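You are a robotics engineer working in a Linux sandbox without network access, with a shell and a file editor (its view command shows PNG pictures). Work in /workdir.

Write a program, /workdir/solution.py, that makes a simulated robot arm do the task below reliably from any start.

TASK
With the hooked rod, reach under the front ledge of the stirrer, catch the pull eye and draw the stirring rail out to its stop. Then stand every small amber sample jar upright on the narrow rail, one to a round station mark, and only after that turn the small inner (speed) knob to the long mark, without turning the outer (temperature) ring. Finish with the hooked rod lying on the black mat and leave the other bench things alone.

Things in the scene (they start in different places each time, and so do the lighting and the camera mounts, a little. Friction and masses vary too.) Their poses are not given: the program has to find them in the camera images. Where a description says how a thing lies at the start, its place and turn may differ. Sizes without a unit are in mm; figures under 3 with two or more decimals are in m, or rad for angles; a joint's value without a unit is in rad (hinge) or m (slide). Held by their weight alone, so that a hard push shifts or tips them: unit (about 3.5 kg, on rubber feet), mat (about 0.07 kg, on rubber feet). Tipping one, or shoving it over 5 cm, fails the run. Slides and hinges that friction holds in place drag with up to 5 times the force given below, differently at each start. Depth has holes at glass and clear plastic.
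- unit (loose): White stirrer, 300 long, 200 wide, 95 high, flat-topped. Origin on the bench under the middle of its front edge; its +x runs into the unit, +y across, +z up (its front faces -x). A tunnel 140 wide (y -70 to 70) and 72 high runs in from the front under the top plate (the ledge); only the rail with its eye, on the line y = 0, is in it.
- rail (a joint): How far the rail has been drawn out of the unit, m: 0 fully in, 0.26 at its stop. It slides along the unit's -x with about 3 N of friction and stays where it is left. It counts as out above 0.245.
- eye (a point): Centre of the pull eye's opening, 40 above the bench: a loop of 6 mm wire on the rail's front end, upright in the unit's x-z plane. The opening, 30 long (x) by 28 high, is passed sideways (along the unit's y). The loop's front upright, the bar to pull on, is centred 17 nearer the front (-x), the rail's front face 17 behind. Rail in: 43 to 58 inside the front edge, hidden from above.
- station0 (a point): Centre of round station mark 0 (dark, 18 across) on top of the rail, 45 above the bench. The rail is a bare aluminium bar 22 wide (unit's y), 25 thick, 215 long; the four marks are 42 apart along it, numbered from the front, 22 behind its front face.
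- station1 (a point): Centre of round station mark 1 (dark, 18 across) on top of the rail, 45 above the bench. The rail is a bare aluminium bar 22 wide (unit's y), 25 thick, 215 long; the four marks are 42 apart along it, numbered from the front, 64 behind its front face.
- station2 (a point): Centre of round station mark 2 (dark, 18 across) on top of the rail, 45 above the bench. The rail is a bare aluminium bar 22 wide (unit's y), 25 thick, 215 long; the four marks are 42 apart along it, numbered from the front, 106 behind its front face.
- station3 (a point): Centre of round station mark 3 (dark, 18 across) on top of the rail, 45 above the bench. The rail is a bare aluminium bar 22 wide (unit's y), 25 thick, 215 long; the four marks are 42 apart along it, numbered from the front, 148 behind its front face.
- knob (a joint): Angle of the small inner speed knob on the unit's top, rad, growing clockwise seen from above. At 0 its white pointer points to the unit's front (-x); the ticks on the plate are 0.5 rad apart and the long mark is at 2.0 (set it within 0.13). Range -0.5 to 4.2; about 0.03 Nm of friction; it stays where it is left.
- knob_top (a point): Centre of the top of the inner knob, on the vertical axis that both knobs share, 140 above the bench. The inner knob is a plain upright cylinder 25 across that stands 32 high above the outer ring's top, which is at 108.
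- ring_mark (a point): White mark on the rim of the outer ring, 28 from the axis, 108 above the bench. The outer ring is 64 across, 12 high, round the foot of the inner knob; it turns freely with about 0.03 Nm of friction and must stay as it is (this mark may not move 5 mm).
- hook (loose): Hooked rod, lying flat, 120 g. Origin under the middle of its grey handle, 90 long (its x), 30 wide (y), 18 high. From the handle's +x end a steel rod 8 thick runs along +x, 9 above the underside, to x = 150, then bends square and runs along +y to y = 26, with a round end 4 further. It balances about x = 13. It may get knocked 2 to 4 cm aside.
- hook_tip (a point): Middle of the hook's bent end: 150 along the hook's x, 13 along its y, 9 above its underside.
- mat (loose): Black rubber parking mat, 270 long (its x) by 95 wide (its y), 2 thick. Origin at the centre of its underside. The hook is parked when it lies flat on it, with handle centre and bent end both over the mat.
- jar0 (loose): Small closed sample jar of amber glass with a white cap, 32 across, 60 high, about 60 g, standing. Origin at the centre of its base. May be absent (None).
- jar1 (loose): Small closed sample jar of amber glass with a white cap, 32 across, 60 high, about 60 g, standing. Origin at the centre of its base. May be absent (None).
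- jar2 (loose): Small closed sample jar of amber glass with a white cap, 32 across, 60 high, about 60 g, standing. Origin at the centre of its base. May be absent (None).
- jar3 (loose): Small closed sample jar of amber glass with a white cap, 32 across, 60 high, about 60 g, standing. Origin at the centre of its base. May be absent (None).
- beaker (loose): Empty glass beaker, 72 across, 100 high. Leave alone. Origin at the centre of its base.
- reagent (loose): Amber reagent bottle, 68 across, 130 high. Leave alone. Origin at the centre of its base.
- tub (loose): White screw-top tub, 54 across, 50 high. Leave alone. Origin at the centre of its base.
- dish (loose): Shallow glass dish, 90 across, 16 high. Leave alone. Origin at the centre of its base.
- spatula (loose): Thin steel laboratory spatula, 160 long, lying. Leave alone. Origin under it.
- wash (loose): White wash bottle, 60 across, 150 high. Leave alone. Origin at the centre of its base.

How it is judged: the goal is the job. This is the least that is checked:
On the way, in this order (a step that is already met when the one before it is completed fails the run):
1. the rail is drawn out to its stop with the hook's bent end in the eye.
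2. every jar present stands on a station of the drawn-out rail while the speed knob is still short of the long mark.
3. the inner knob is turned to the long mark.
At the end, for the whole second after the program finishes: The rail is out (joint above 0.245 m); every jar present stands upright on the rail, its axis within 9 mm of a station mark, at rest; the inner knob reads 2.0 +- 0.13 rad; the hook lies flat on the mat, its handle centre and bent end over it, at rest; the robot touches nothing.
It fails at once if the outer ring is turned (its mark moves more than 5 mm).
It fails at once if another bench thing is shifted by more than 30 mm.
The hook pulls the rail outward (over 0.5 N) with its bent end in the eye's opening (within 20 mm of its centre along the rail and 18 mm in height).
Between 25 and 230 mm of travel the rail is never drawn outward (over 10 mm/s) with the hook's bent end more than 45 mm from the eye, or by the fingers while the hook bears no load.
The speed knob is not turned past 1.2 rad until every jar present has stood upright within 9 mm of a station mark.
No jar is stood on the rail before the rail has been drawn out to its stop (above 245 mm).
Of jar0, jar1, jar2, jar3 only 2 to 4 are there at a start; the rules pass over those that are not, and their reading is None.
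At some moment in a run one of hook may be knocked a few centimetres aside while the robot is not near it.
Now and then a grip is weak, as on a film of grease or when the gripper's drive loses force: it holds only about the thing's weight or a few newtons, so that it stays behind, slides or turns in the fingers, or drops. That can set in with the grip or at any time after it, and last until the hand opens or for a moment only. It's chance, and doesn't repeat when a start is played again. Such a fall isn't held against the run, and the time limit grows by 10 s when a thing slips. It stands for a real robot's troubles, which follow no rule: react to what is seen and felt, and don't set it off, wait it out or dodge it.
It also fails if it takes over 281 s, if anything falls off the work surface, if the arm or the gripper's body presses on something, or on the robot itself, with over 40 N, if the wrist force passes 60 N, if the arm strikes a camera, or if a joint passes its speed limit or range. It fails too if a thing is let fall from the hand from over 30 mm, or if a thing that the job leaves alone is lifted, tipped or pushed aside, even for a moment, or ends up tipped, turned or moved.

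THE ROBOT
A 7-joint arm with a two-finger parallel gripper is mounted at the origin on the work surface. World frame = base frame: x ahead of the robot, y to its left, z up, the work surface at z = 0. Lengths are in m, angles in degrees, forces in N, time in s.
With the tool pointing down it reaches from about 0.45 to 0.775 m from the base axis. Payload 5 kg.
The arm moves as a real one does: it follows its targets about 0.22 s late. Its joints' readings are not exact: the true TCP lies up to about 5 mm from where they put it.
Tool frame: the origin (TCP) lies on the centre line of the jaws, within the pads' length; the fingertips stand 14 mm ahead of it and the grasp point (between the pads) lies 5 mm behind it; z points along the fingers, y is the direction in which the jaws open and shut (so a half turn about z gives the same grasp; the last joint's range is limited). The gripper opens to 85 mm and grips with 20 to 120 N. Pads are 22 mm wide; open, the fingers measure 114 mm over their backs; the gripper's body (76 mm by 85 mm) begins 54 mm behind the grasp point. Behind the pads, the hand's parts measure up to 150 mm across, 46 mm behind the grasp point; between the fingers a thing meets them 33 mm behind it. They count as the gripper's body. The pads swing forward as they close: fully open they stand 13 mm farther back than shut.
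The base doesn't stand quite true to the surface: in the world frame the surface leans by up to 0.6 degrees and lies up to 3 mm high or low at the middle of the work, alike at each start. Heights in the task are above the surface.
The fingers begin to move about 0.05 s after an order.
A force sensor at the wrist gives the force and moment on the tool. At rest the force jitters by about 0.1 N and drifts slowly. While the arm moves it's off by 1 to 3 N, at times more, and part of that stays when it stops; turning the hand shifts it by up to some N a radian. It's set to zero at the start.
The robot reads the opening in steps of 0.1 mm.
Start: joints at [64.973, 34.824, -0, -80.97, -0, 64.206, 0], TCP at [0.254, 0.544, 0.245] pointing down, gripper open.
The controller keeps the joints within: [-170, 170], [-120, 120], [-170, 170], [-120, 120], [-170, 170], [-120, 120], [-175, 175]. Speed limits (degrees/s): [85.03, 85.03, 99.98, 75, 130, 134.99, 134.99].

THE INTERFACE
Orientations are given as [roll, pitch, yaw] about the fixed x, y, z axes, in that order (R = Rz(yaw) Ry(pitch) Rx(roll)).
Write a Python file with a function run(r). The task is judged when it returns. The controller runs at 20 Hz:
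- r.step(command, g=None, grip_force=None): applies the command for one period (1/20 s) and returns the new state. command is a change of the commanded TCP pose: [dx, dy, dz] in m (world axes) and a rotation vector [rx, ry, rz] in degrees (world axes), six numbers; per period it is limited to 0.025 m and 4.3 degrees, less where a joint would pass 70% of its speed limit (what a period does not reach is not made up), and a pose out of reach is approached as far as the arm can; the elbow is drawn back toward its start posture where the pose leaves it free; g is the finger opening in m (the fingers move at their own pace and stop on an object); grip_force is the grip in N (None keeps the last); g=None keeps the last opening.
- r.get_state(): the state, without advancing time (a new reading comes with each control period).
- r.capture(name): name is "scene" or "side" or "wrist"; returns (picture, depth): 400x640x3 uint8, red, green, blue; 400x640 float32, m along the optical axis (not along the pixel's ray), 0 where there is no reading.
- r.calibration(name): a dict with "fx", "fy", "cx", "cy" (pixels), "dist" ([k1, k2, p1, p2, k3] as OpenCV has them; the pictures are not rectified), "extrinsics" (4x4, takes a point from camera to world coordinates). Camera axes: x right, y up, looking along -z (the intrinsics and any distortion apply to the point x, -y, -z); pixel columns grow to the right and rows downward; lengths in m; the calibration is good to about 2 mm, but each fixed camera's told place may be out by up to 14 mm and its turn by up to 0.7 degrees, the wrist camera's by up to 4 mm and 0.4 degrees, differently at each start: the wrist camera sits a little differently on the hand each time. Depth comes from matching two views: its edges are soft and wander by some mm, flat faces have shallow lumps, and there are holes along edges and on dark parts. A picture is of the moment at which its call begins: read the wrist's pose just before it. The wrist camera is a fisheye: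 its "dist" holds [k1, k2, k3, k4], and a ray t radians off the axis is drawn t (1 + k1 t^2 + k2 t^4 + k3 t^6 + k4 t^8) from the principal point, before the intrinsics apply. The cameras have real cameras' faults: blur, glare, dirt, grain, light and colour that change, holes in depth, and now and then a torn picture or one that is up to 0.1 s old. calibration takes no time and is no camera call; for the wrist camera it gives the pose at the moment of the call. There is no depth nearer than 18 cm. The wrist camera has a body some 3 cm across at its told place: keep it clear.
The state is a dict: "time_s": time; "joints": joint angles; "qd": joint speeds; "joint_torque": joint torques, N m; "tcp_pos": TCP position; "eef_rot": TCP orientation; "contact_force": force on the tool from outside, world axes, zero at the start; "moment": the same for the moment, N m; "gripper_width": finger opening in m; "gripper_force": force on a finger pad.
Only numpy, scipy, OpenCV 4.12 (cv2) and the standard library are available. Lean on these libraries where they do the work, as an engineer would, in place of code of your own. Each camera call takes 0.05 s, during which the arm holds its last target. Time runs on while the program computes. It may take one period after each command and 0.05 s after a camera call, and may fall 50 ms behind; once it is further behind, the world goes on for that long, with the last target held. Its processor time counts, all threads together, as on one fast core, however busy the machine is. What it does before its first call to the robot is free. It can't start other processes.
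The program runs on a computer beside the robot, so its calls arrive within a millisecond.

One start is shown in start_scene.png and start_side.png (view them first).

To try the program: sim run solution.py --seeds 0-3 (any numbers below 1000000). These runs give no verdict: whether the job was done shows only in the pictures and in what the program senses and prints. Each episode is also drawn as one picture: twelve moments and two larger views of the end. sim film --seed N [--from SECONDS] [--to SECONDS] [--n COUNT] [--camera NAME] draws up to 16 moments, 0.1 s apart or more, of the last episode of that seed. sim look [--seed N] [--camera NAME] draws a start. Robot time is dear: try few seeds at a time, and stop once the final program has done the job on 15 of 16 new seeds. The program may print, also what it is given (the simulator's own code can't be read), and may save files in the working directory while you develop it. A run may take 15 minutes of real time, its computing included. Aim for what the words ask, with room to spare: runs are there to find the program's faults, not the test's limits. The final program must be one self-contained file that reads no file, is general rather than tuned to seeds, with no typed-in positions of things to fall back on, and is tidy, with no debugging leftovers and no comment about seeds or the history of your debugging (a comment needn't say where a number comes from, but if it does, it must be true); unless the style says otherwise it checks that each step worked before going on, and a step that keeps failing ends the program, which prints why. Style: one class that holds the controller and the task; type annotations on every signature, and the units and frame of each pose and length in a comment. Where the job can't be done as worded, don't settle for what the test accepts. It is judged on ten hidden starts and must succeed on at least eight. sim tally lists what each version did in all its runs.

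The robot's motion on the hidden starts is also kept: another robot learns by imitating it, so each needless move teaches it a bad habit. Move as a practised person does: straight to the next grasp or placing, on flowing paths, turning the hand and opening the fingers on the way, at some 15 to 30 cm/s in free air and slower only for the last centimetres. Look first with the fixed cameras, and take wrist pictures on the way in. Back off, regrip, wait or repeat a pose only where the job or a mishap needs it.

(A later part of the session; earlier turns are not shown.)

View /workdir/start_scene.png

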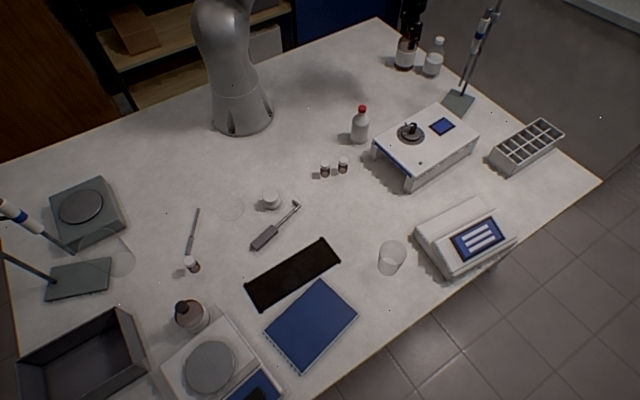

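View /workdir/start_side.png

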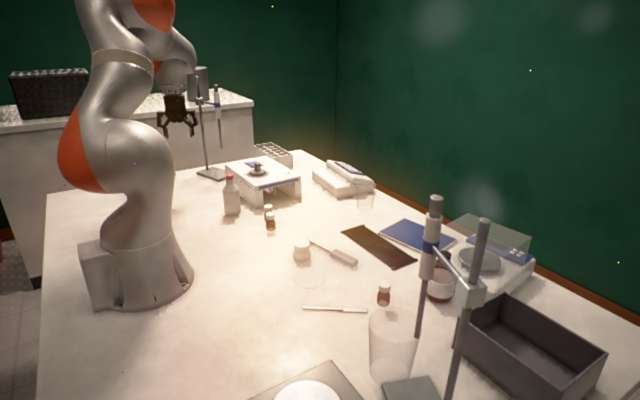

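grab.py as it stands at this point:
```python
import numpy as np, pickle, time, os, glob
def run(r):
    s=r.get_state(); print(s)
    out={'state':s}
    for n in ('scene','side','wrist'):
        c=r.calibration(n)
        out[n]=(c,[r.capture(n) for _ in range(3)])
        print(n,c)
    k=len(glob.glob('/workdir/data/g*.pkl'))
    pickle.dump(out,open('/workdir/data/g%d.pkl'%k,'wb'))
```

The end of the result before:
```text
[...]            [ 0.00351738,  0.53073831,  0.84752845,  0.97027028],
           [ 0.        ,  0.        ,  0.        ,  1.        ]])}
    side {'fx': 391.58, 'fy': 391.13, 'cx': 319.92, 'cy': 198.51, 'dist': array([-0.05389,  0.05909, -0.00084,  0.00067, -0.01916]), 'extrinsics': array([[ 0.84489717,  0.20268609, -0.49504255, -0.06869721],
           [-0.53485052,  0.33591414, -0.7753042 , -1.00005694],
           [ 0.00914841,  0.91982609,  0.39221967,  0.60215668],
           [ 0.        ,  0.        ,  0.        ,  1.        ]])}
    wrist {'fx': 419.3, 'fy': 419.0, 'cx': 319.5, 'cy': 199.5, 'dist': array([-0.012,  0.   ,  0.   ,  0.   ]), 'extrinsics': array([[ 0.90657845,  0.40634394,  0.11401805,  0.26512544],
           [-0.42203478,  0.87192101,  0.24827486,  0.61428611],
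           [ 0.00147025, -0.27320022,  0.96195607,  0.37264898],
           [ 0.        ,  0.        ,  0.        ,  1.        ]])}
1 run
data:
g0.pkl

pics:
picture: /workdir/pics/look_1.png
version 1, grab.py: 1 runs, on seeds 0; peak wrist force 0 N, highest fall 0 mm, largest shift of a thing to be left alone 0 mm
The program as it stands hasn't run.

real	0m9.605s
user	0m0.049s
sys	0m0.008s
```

```bash
cd /workdir; for s in 1 2 3 4 5 6 7 8 9 10 11; do sim run grab.py --seeds $s-$s >/dev/null; done; ls data; cat > v.py <<'E'
import pickle,cv2,numpy as np
for cam in ('scene','side','wrist'):
  ims=[]
  for k in range(12):
    d=pickle.load(open(f'data/g{k}.pkl','rb'))
    ims.append(d[cam][1][0][0][...,::-1])
    if cam!='wrist':print(cam,k,d[cam][0]['extrinsics'][:3,3].round(3),d[cam][0]['extrinsics'][:3,2].round(3))
  cv2.imwrite(f'pics/all_{cam}.png',np.vstack([np.hstack(ims[i*3:i*3+3]) for i in range(4)]))
E
python3 v.py
```

View /workdir/pics/all_scene.png

View /workdir/pics/all_side.png

View /workdir/pics/all_wrist.png

```text
g0.pkl
g1.pkl
g10.pkl
g11.pkl
g2.pkl
g3.pkl
g4.pkl
g5.pkl
g6.pkl
g7.pkl
g8.pkl
g9.pkl
scene 0 [ 0.978 -0.321  0.97 ] [ 0.423 -0.321  0.848]
scene 1 [ 0.984 -0.34   0.924] [ 0.429 -0.354  0.831]
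scene 2 [ 0.995 -0.308  0.948] [ 0.43  -0.306  0.849]
scene 3 [ 0.996 -0.322  0.95 ] [ 0.427 -0.31   0.85 ]
scene 4 [ 0.993 -0.299  0.956] [ 0.454 -0.317  0.833]
scene 5 [ 0.988 -0.328  0.953] [ 0.421 -0.325  0.847]
scene 6 [ 0.981 -0.32   0.962] [ 0.42  -0.331  0.845]
scene 7 [ 0.97  -0.332  0.926] [ 0.423 -0.334  0.842]
scene 8 [ 1.016 -0.317  0.926] [ 0.464 -0.308  0.83 ]
scene 9 [ 0.98  -0.31   0.939] [ 0.425 -0.337  0.84 ]
scene 10 [ 0.981 -0.309  0.952] [ 0.399 -0.329  0.856]
scene 11 [ 0.971 -0.302  0.949] [ 0.436 -0.298  0.849]
side 0 [-0.069 -1.     0.602] [-0.495 -0.775  0.392]
side 1 [-0.069 -0.986  0.617] [-0.495 -0.768  0.406]
side 2 [-0.071 -0.978  0.641] [-0.508 -0.757  0.411]
side 3 [-0.089 -0.969  0.606] [-0.514 -0.762  0.394]
side 4 [-0.054 -1.016  0.632] [-0.464 -0.787  0.408]
side 5 [-0.09  -0.991  0.627] [-0.502 -0.775  0.383]
side 6 [-0.072 -0.992  0.622] [-0.496 -0.779  0.384]
side 7 [-0.089 -1.     0.627] [-0.48  -0.777  0.406]
side 8 [-0.057 -1.003  0.646] [-0.484 -0.772  0.411]
side 9 [-0.057 -0.981  0.622] [-0.486 -0.776  0.403]
side 10 [-0.053 -0.974  0.646] [-0.487 -0.772  0.409]
side 11 [-0.059 -1.003  0.653] [-0.461 -0.785  0.414]
```

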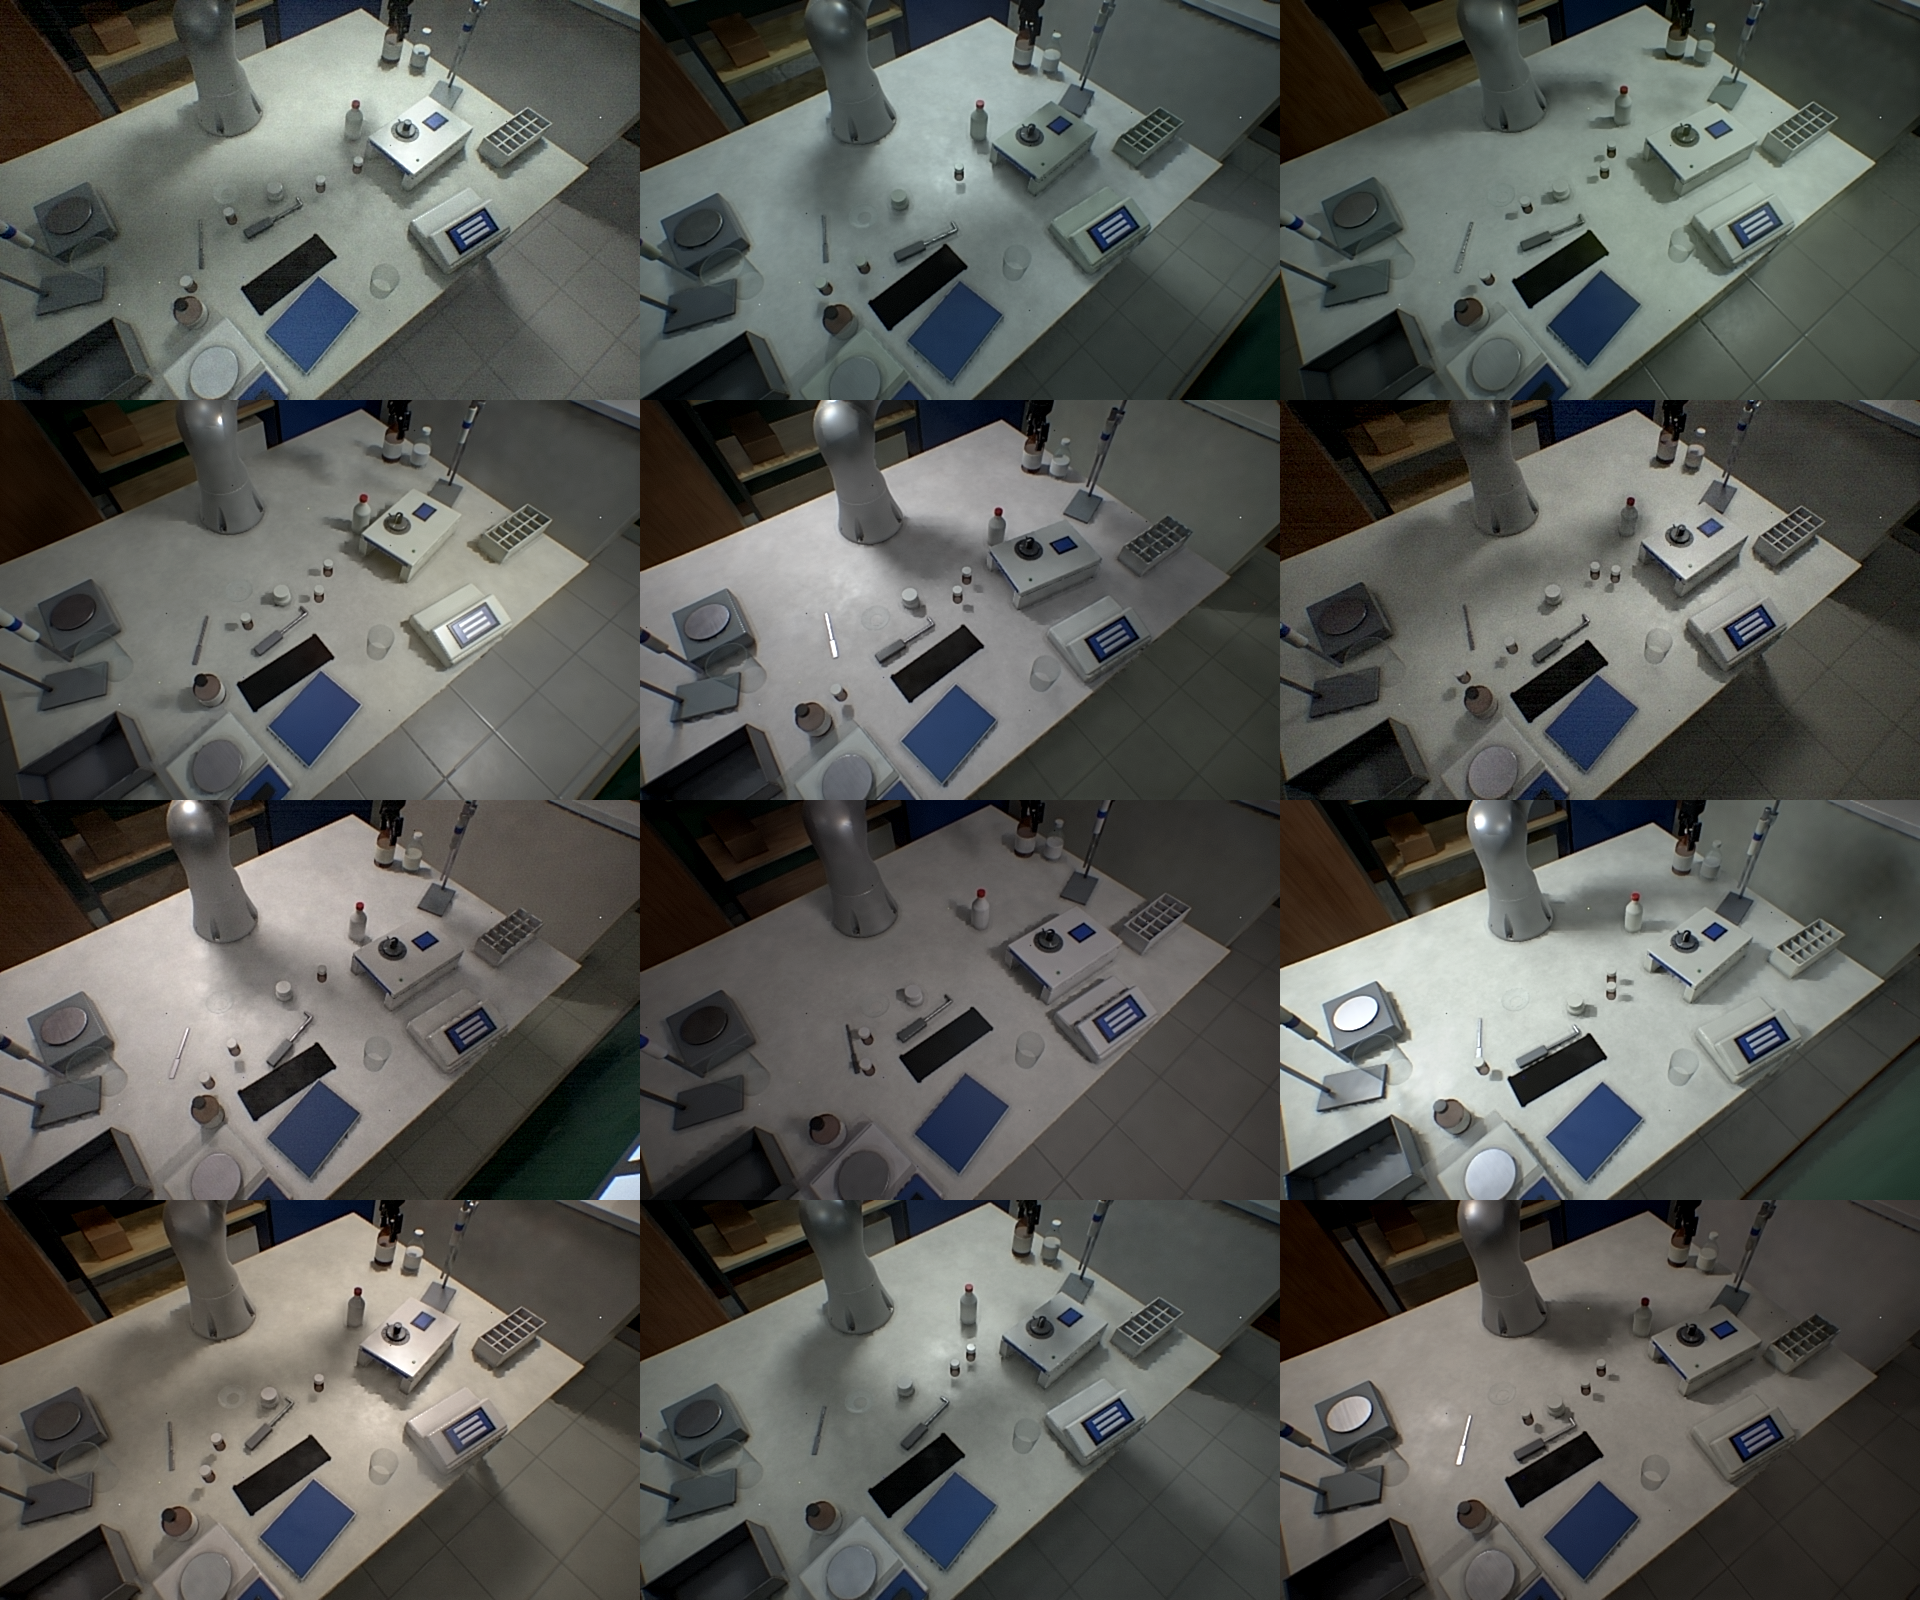

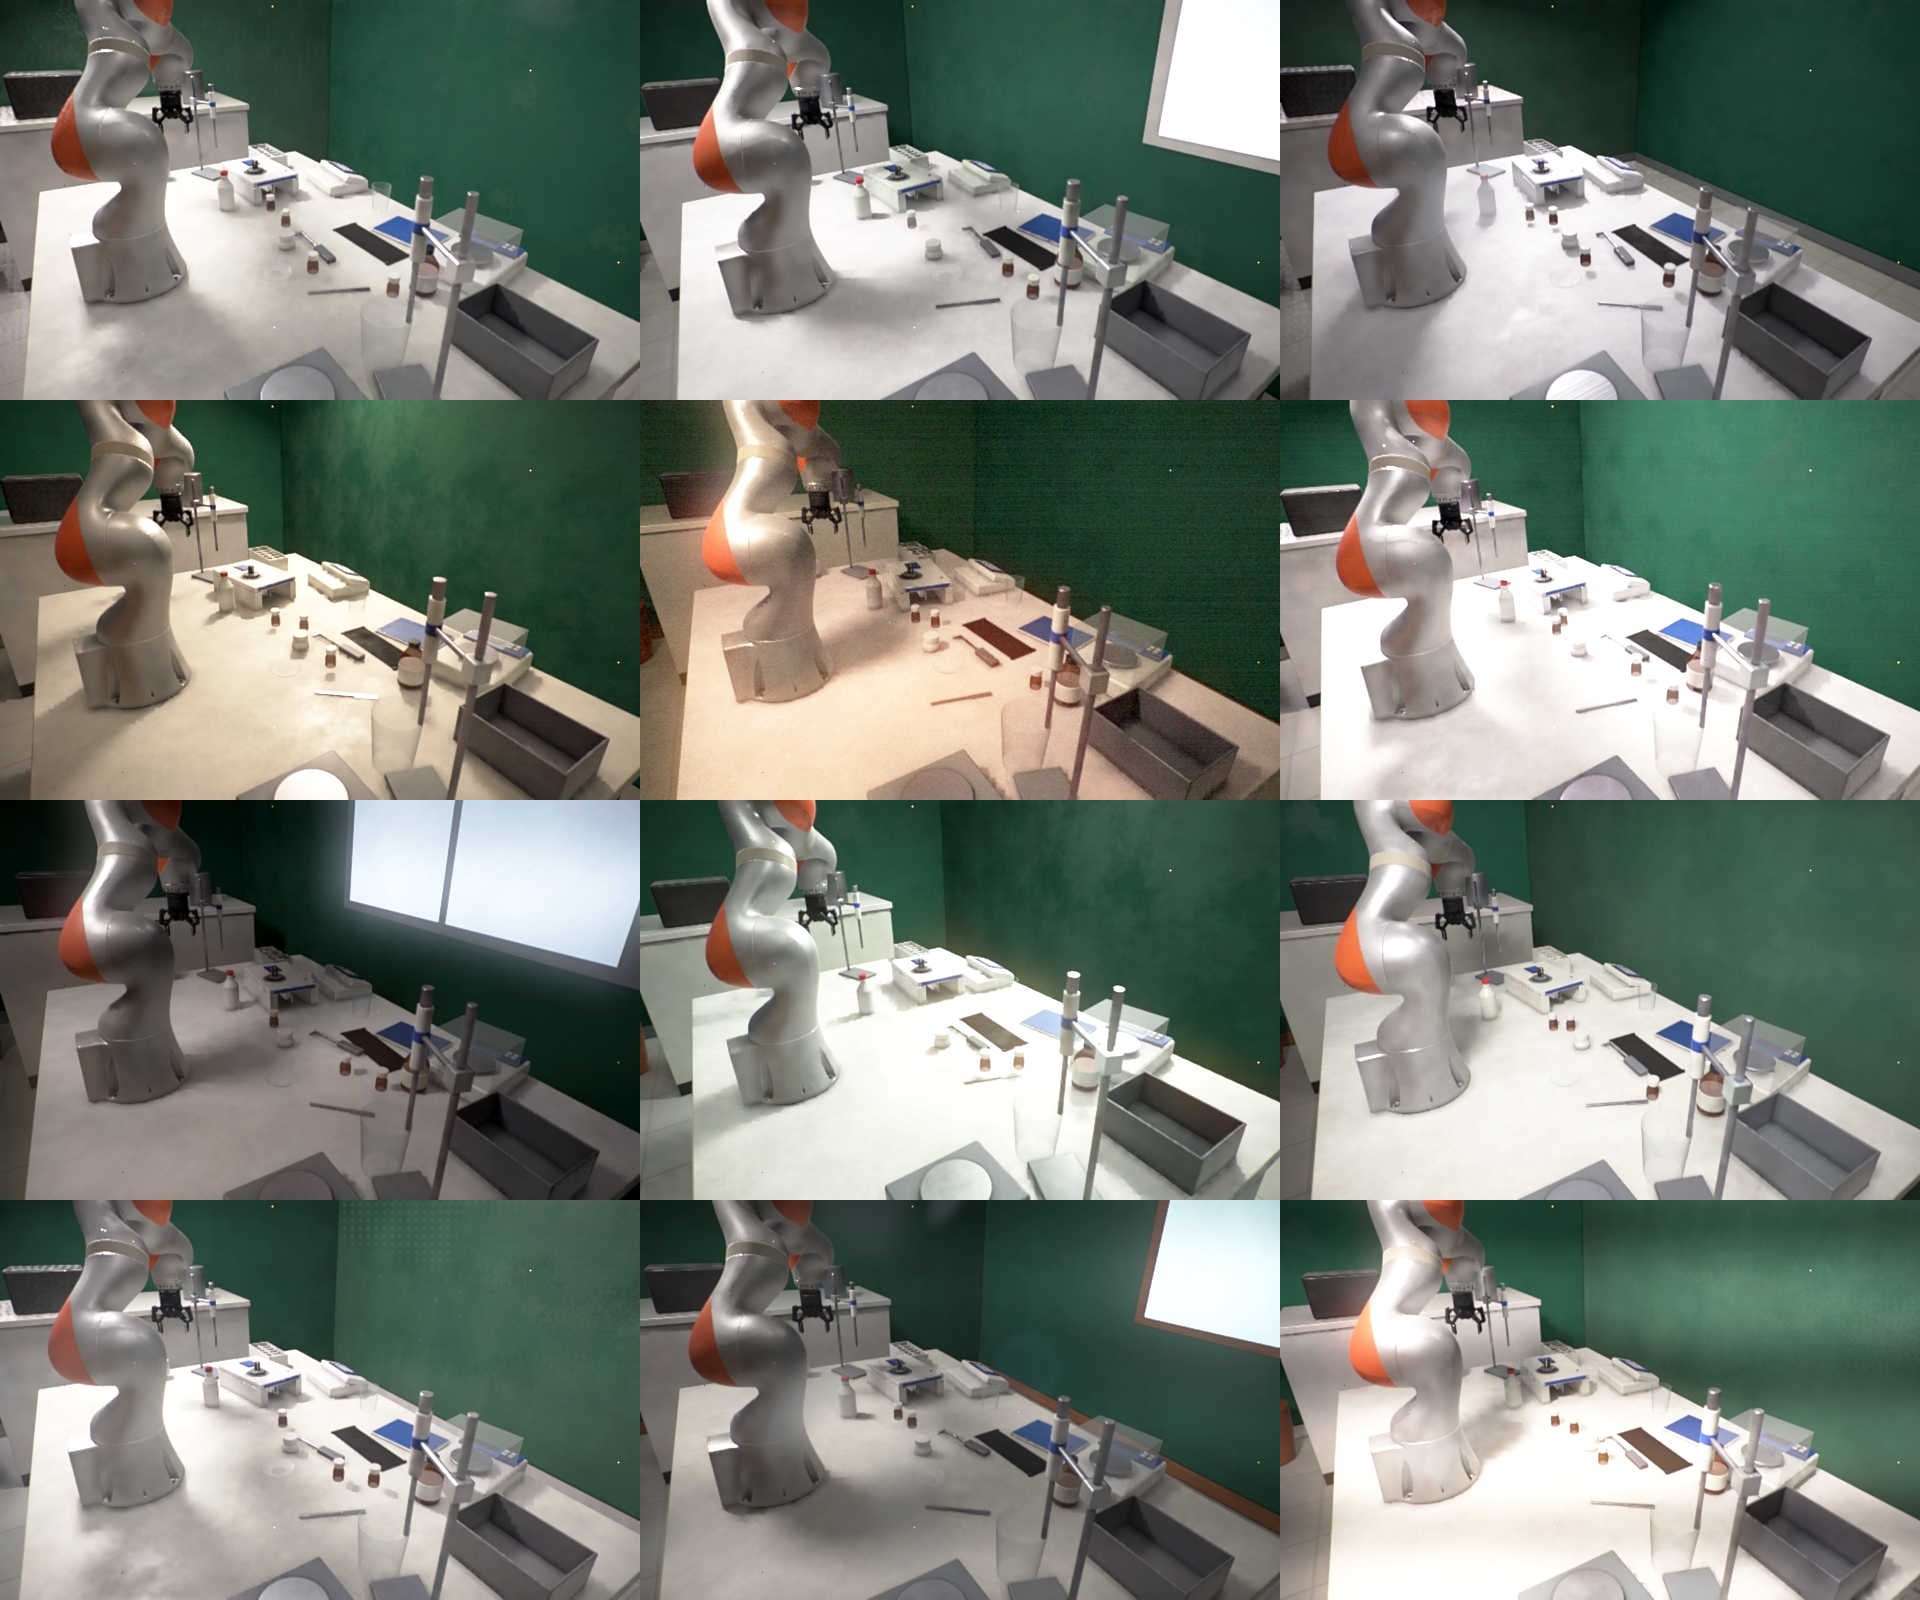

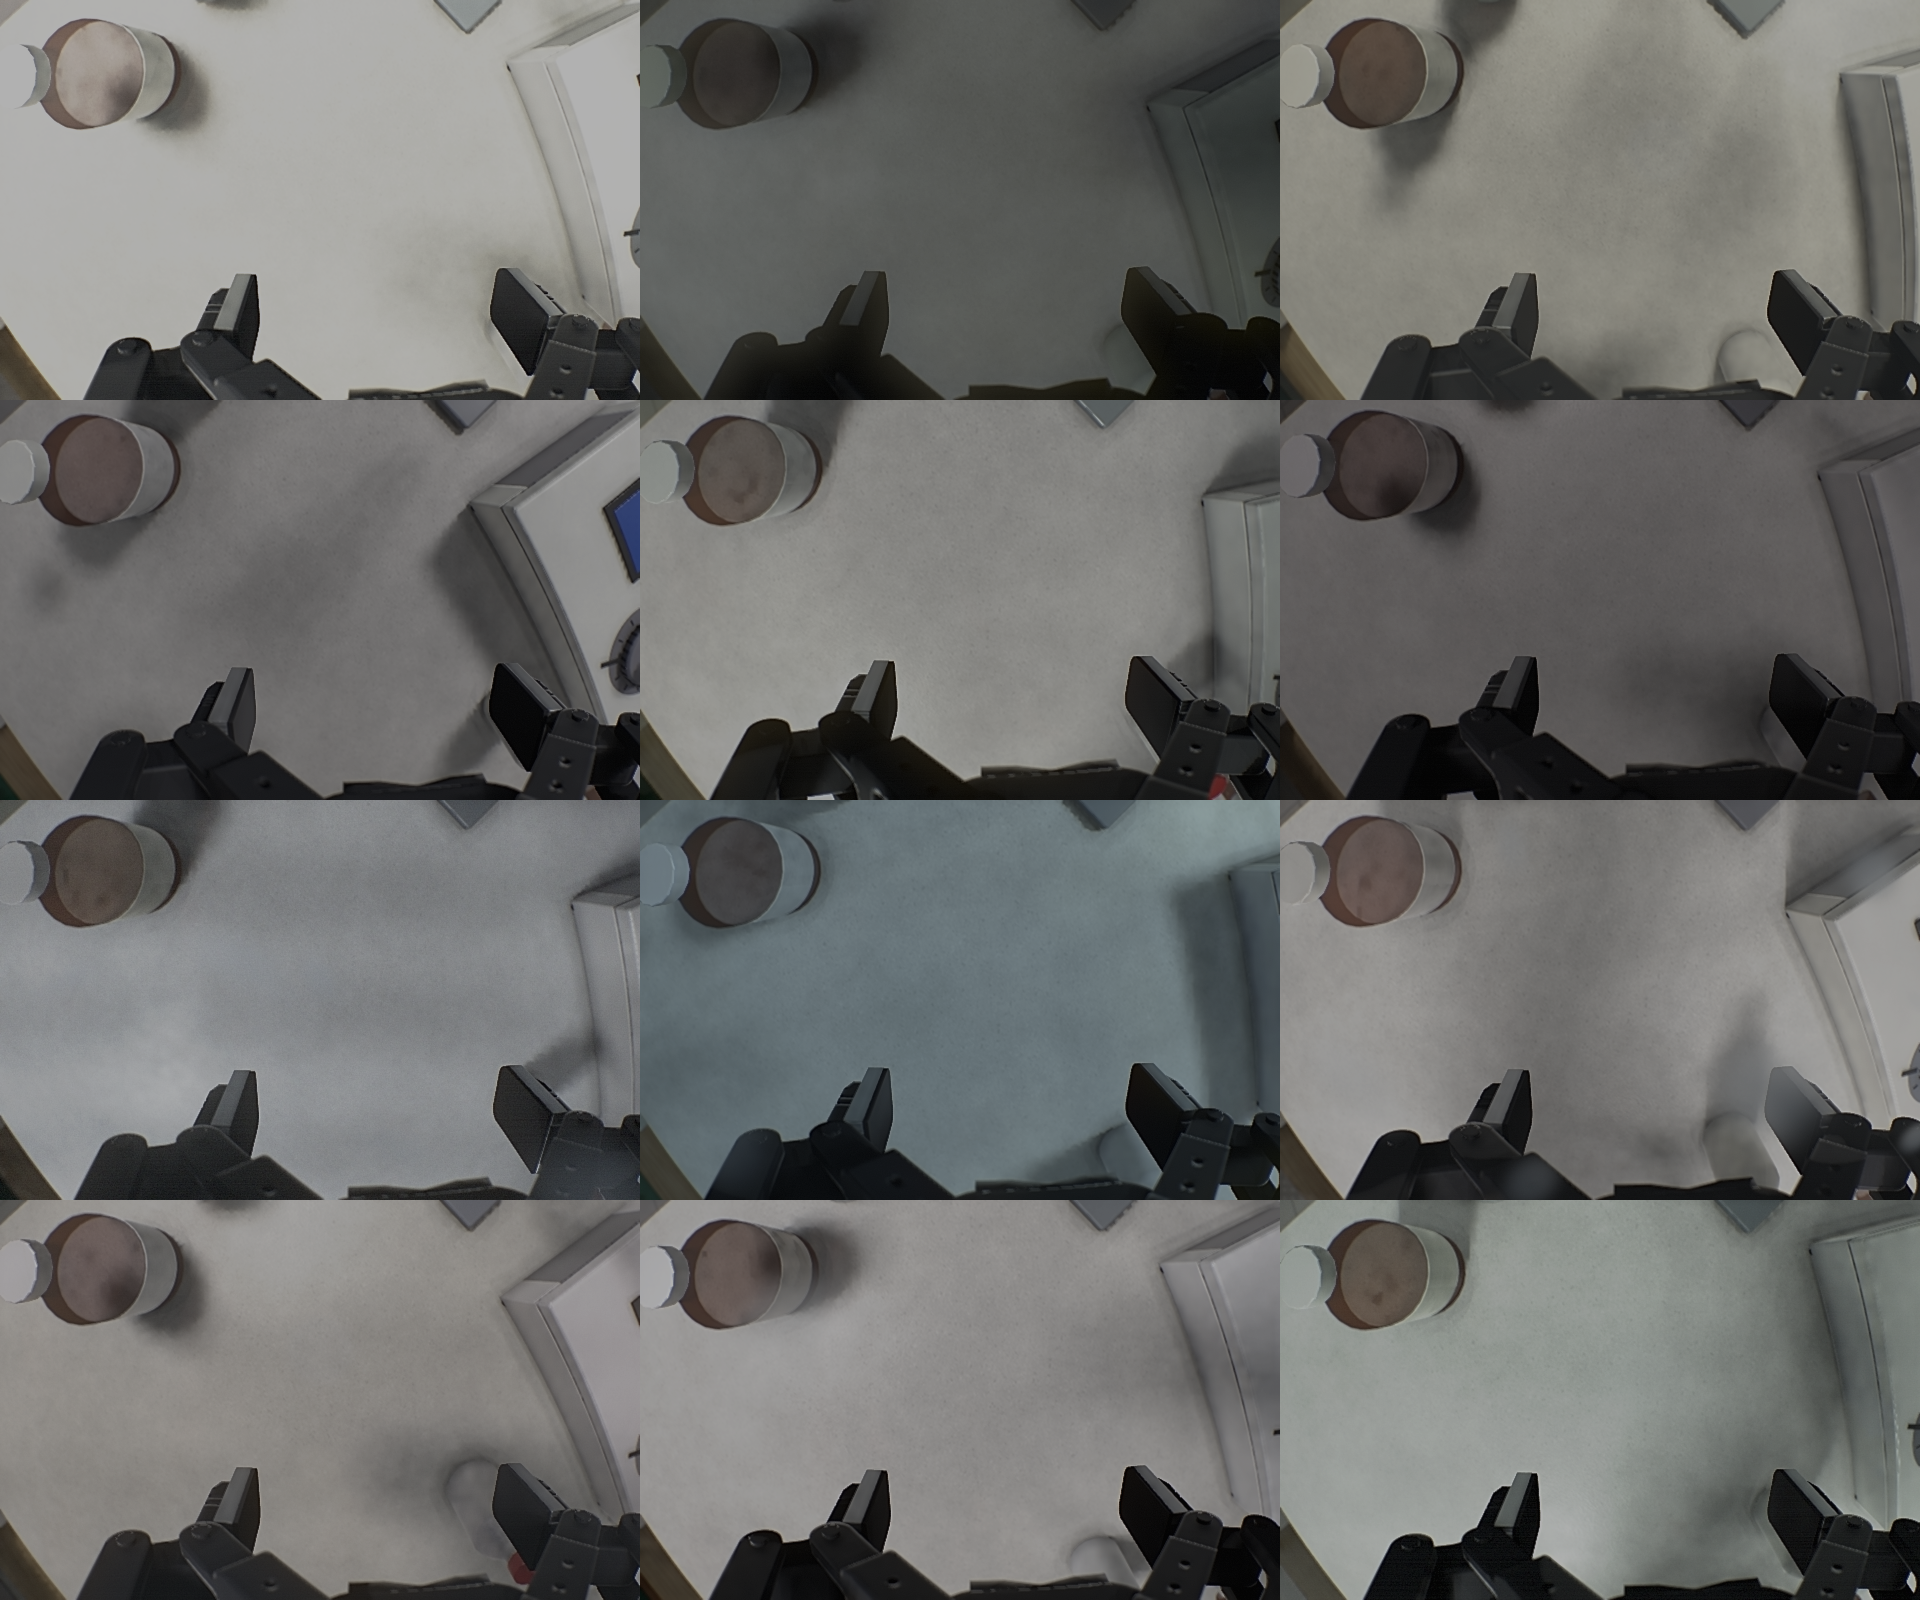

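```bash
cd /workdir; cat > lib.py <<'E'
import pickle,cv2,numpy as np
def rays(c,fish):
    u,v=np.meshgrid(np.arange(640.),np.arange(400.))
    K=np.array([[c['fx'],0,c['cx']],[0,c['fy'],c['cy']],[0,0,1]])
    p=np.stack([u,v],-1).reshape(-1,1,2)
    n=(cv2.fisheye.undistortPoints(p,K,np.array(c['dist'])) if fish else cv2.undistortPoints(p,K,np.array(c['dist']))).reshape(400,640,2)
    return np.dstack([n[...,0],-n[...,1],-np.ones((400,640))])
def cloud(c,d,fish=False):
    T=c['extrinsics']; return (rays(c,fish)*d[...,None])@T[:3,:3].T+T[:3,3]
def proj(c,P,fish=False):
    T=c['extrinsics']; q=((P.reshape(-1,3)-T[:3,3])@T[:3,:3])*[1,-1,-1]
    K=np.array([[c['fx'],0,c['cx']],[0,c['fy'],c['cy']],[0,0,1]])
    f=cv2.fisheye.projectPoints if fish else cv2.projectPoints
    return f(q.reshape(-1,1,3),np.zeros(3),np.zeros(3),K,np.array(c['dist']))[0].reshape(P.shape[:-1]+(2,))
def cmap(z,lo,hi,valid):
    im=cv2.applyColorMap((np.clip((z-lo)/(hi-lo),0,1)*255).astype(np.uint8),cv2.COLORMAP_TURBO); im[~valid]=0; return im
E
cat > v.py <<'E'
from lib import *
for k in (0,5):
  d=pickle.load(open(f'data/g{k}.pkl','rb'))
  rows=[]
  for cam in ('scene','side','wrist'):
    c,fr=d[cam]; im,dp=fr[0]
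    P=cloud(c,dp,cam=='wrist')
    a=cmap(P[...,2],-.02,.14,dp>0); b=im[...,::-1]
    if cam=='scene': a=a[70:370,120:600];b=b[70:370,120:600]
    if cam=='side': a=a[130:330,180:500];b=b[130:330,180:500]
    rows.append(np.hstack([cv2.resize(x,(960,600),interpolation=cv2.INTER_NEAREST) for x in (a,b)]))
    print(cam,np.std((fr[0][1]-fr[1][1])[(fr[0][1]>0)&(fr[1][1]>0)&(abs(fr[0][1]-fr[1][1])<.03)]))
  cv2.imwrite(f'pics/d{k}.png',np.vstack(rows))
# ortho
ims=[]
for k in range(12):
  d=pickle.load(open(f'data/g{k}.pkl','rb')); c,fr=d['scene']
  X,Y=np.meshgrid(np.arange(.15,.95,.002),np.arange(.65,-.65,-.002))
  uv=proj(c,np.dstack([X,Y,0*X])).astype(np.float32)
  o=cv2.remap(fr[0][0],uv[...,0],uv[...,1],cv2.INTER_LINEAR)[...,::-1]
  o=np.clip(o*(170/np.median(o)),0,255).astype(np.uint8)
  for x in np.arange(.2,.95,.1): o[:,int((x-.15)/.002)]//=2
  for y in np.arange(-.6,.65,.1): o[int((.65-y)/.002)]//=2
  ims.append(o)
cv2.imwrite('pics/ortho.png',np.vstack([np.hstack(ims[i*4:i*4+4]) for i in range(3)]))
E
python3 v.py
```

View /workdir/pics/d0.png

View /workdir/pics/ortho.png

```text
scene 0.0066315364
side 0.008501272
wrist 0.0012435484
scene 0.0066544753
side 0.008382824
wrist 0.0012344333
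```

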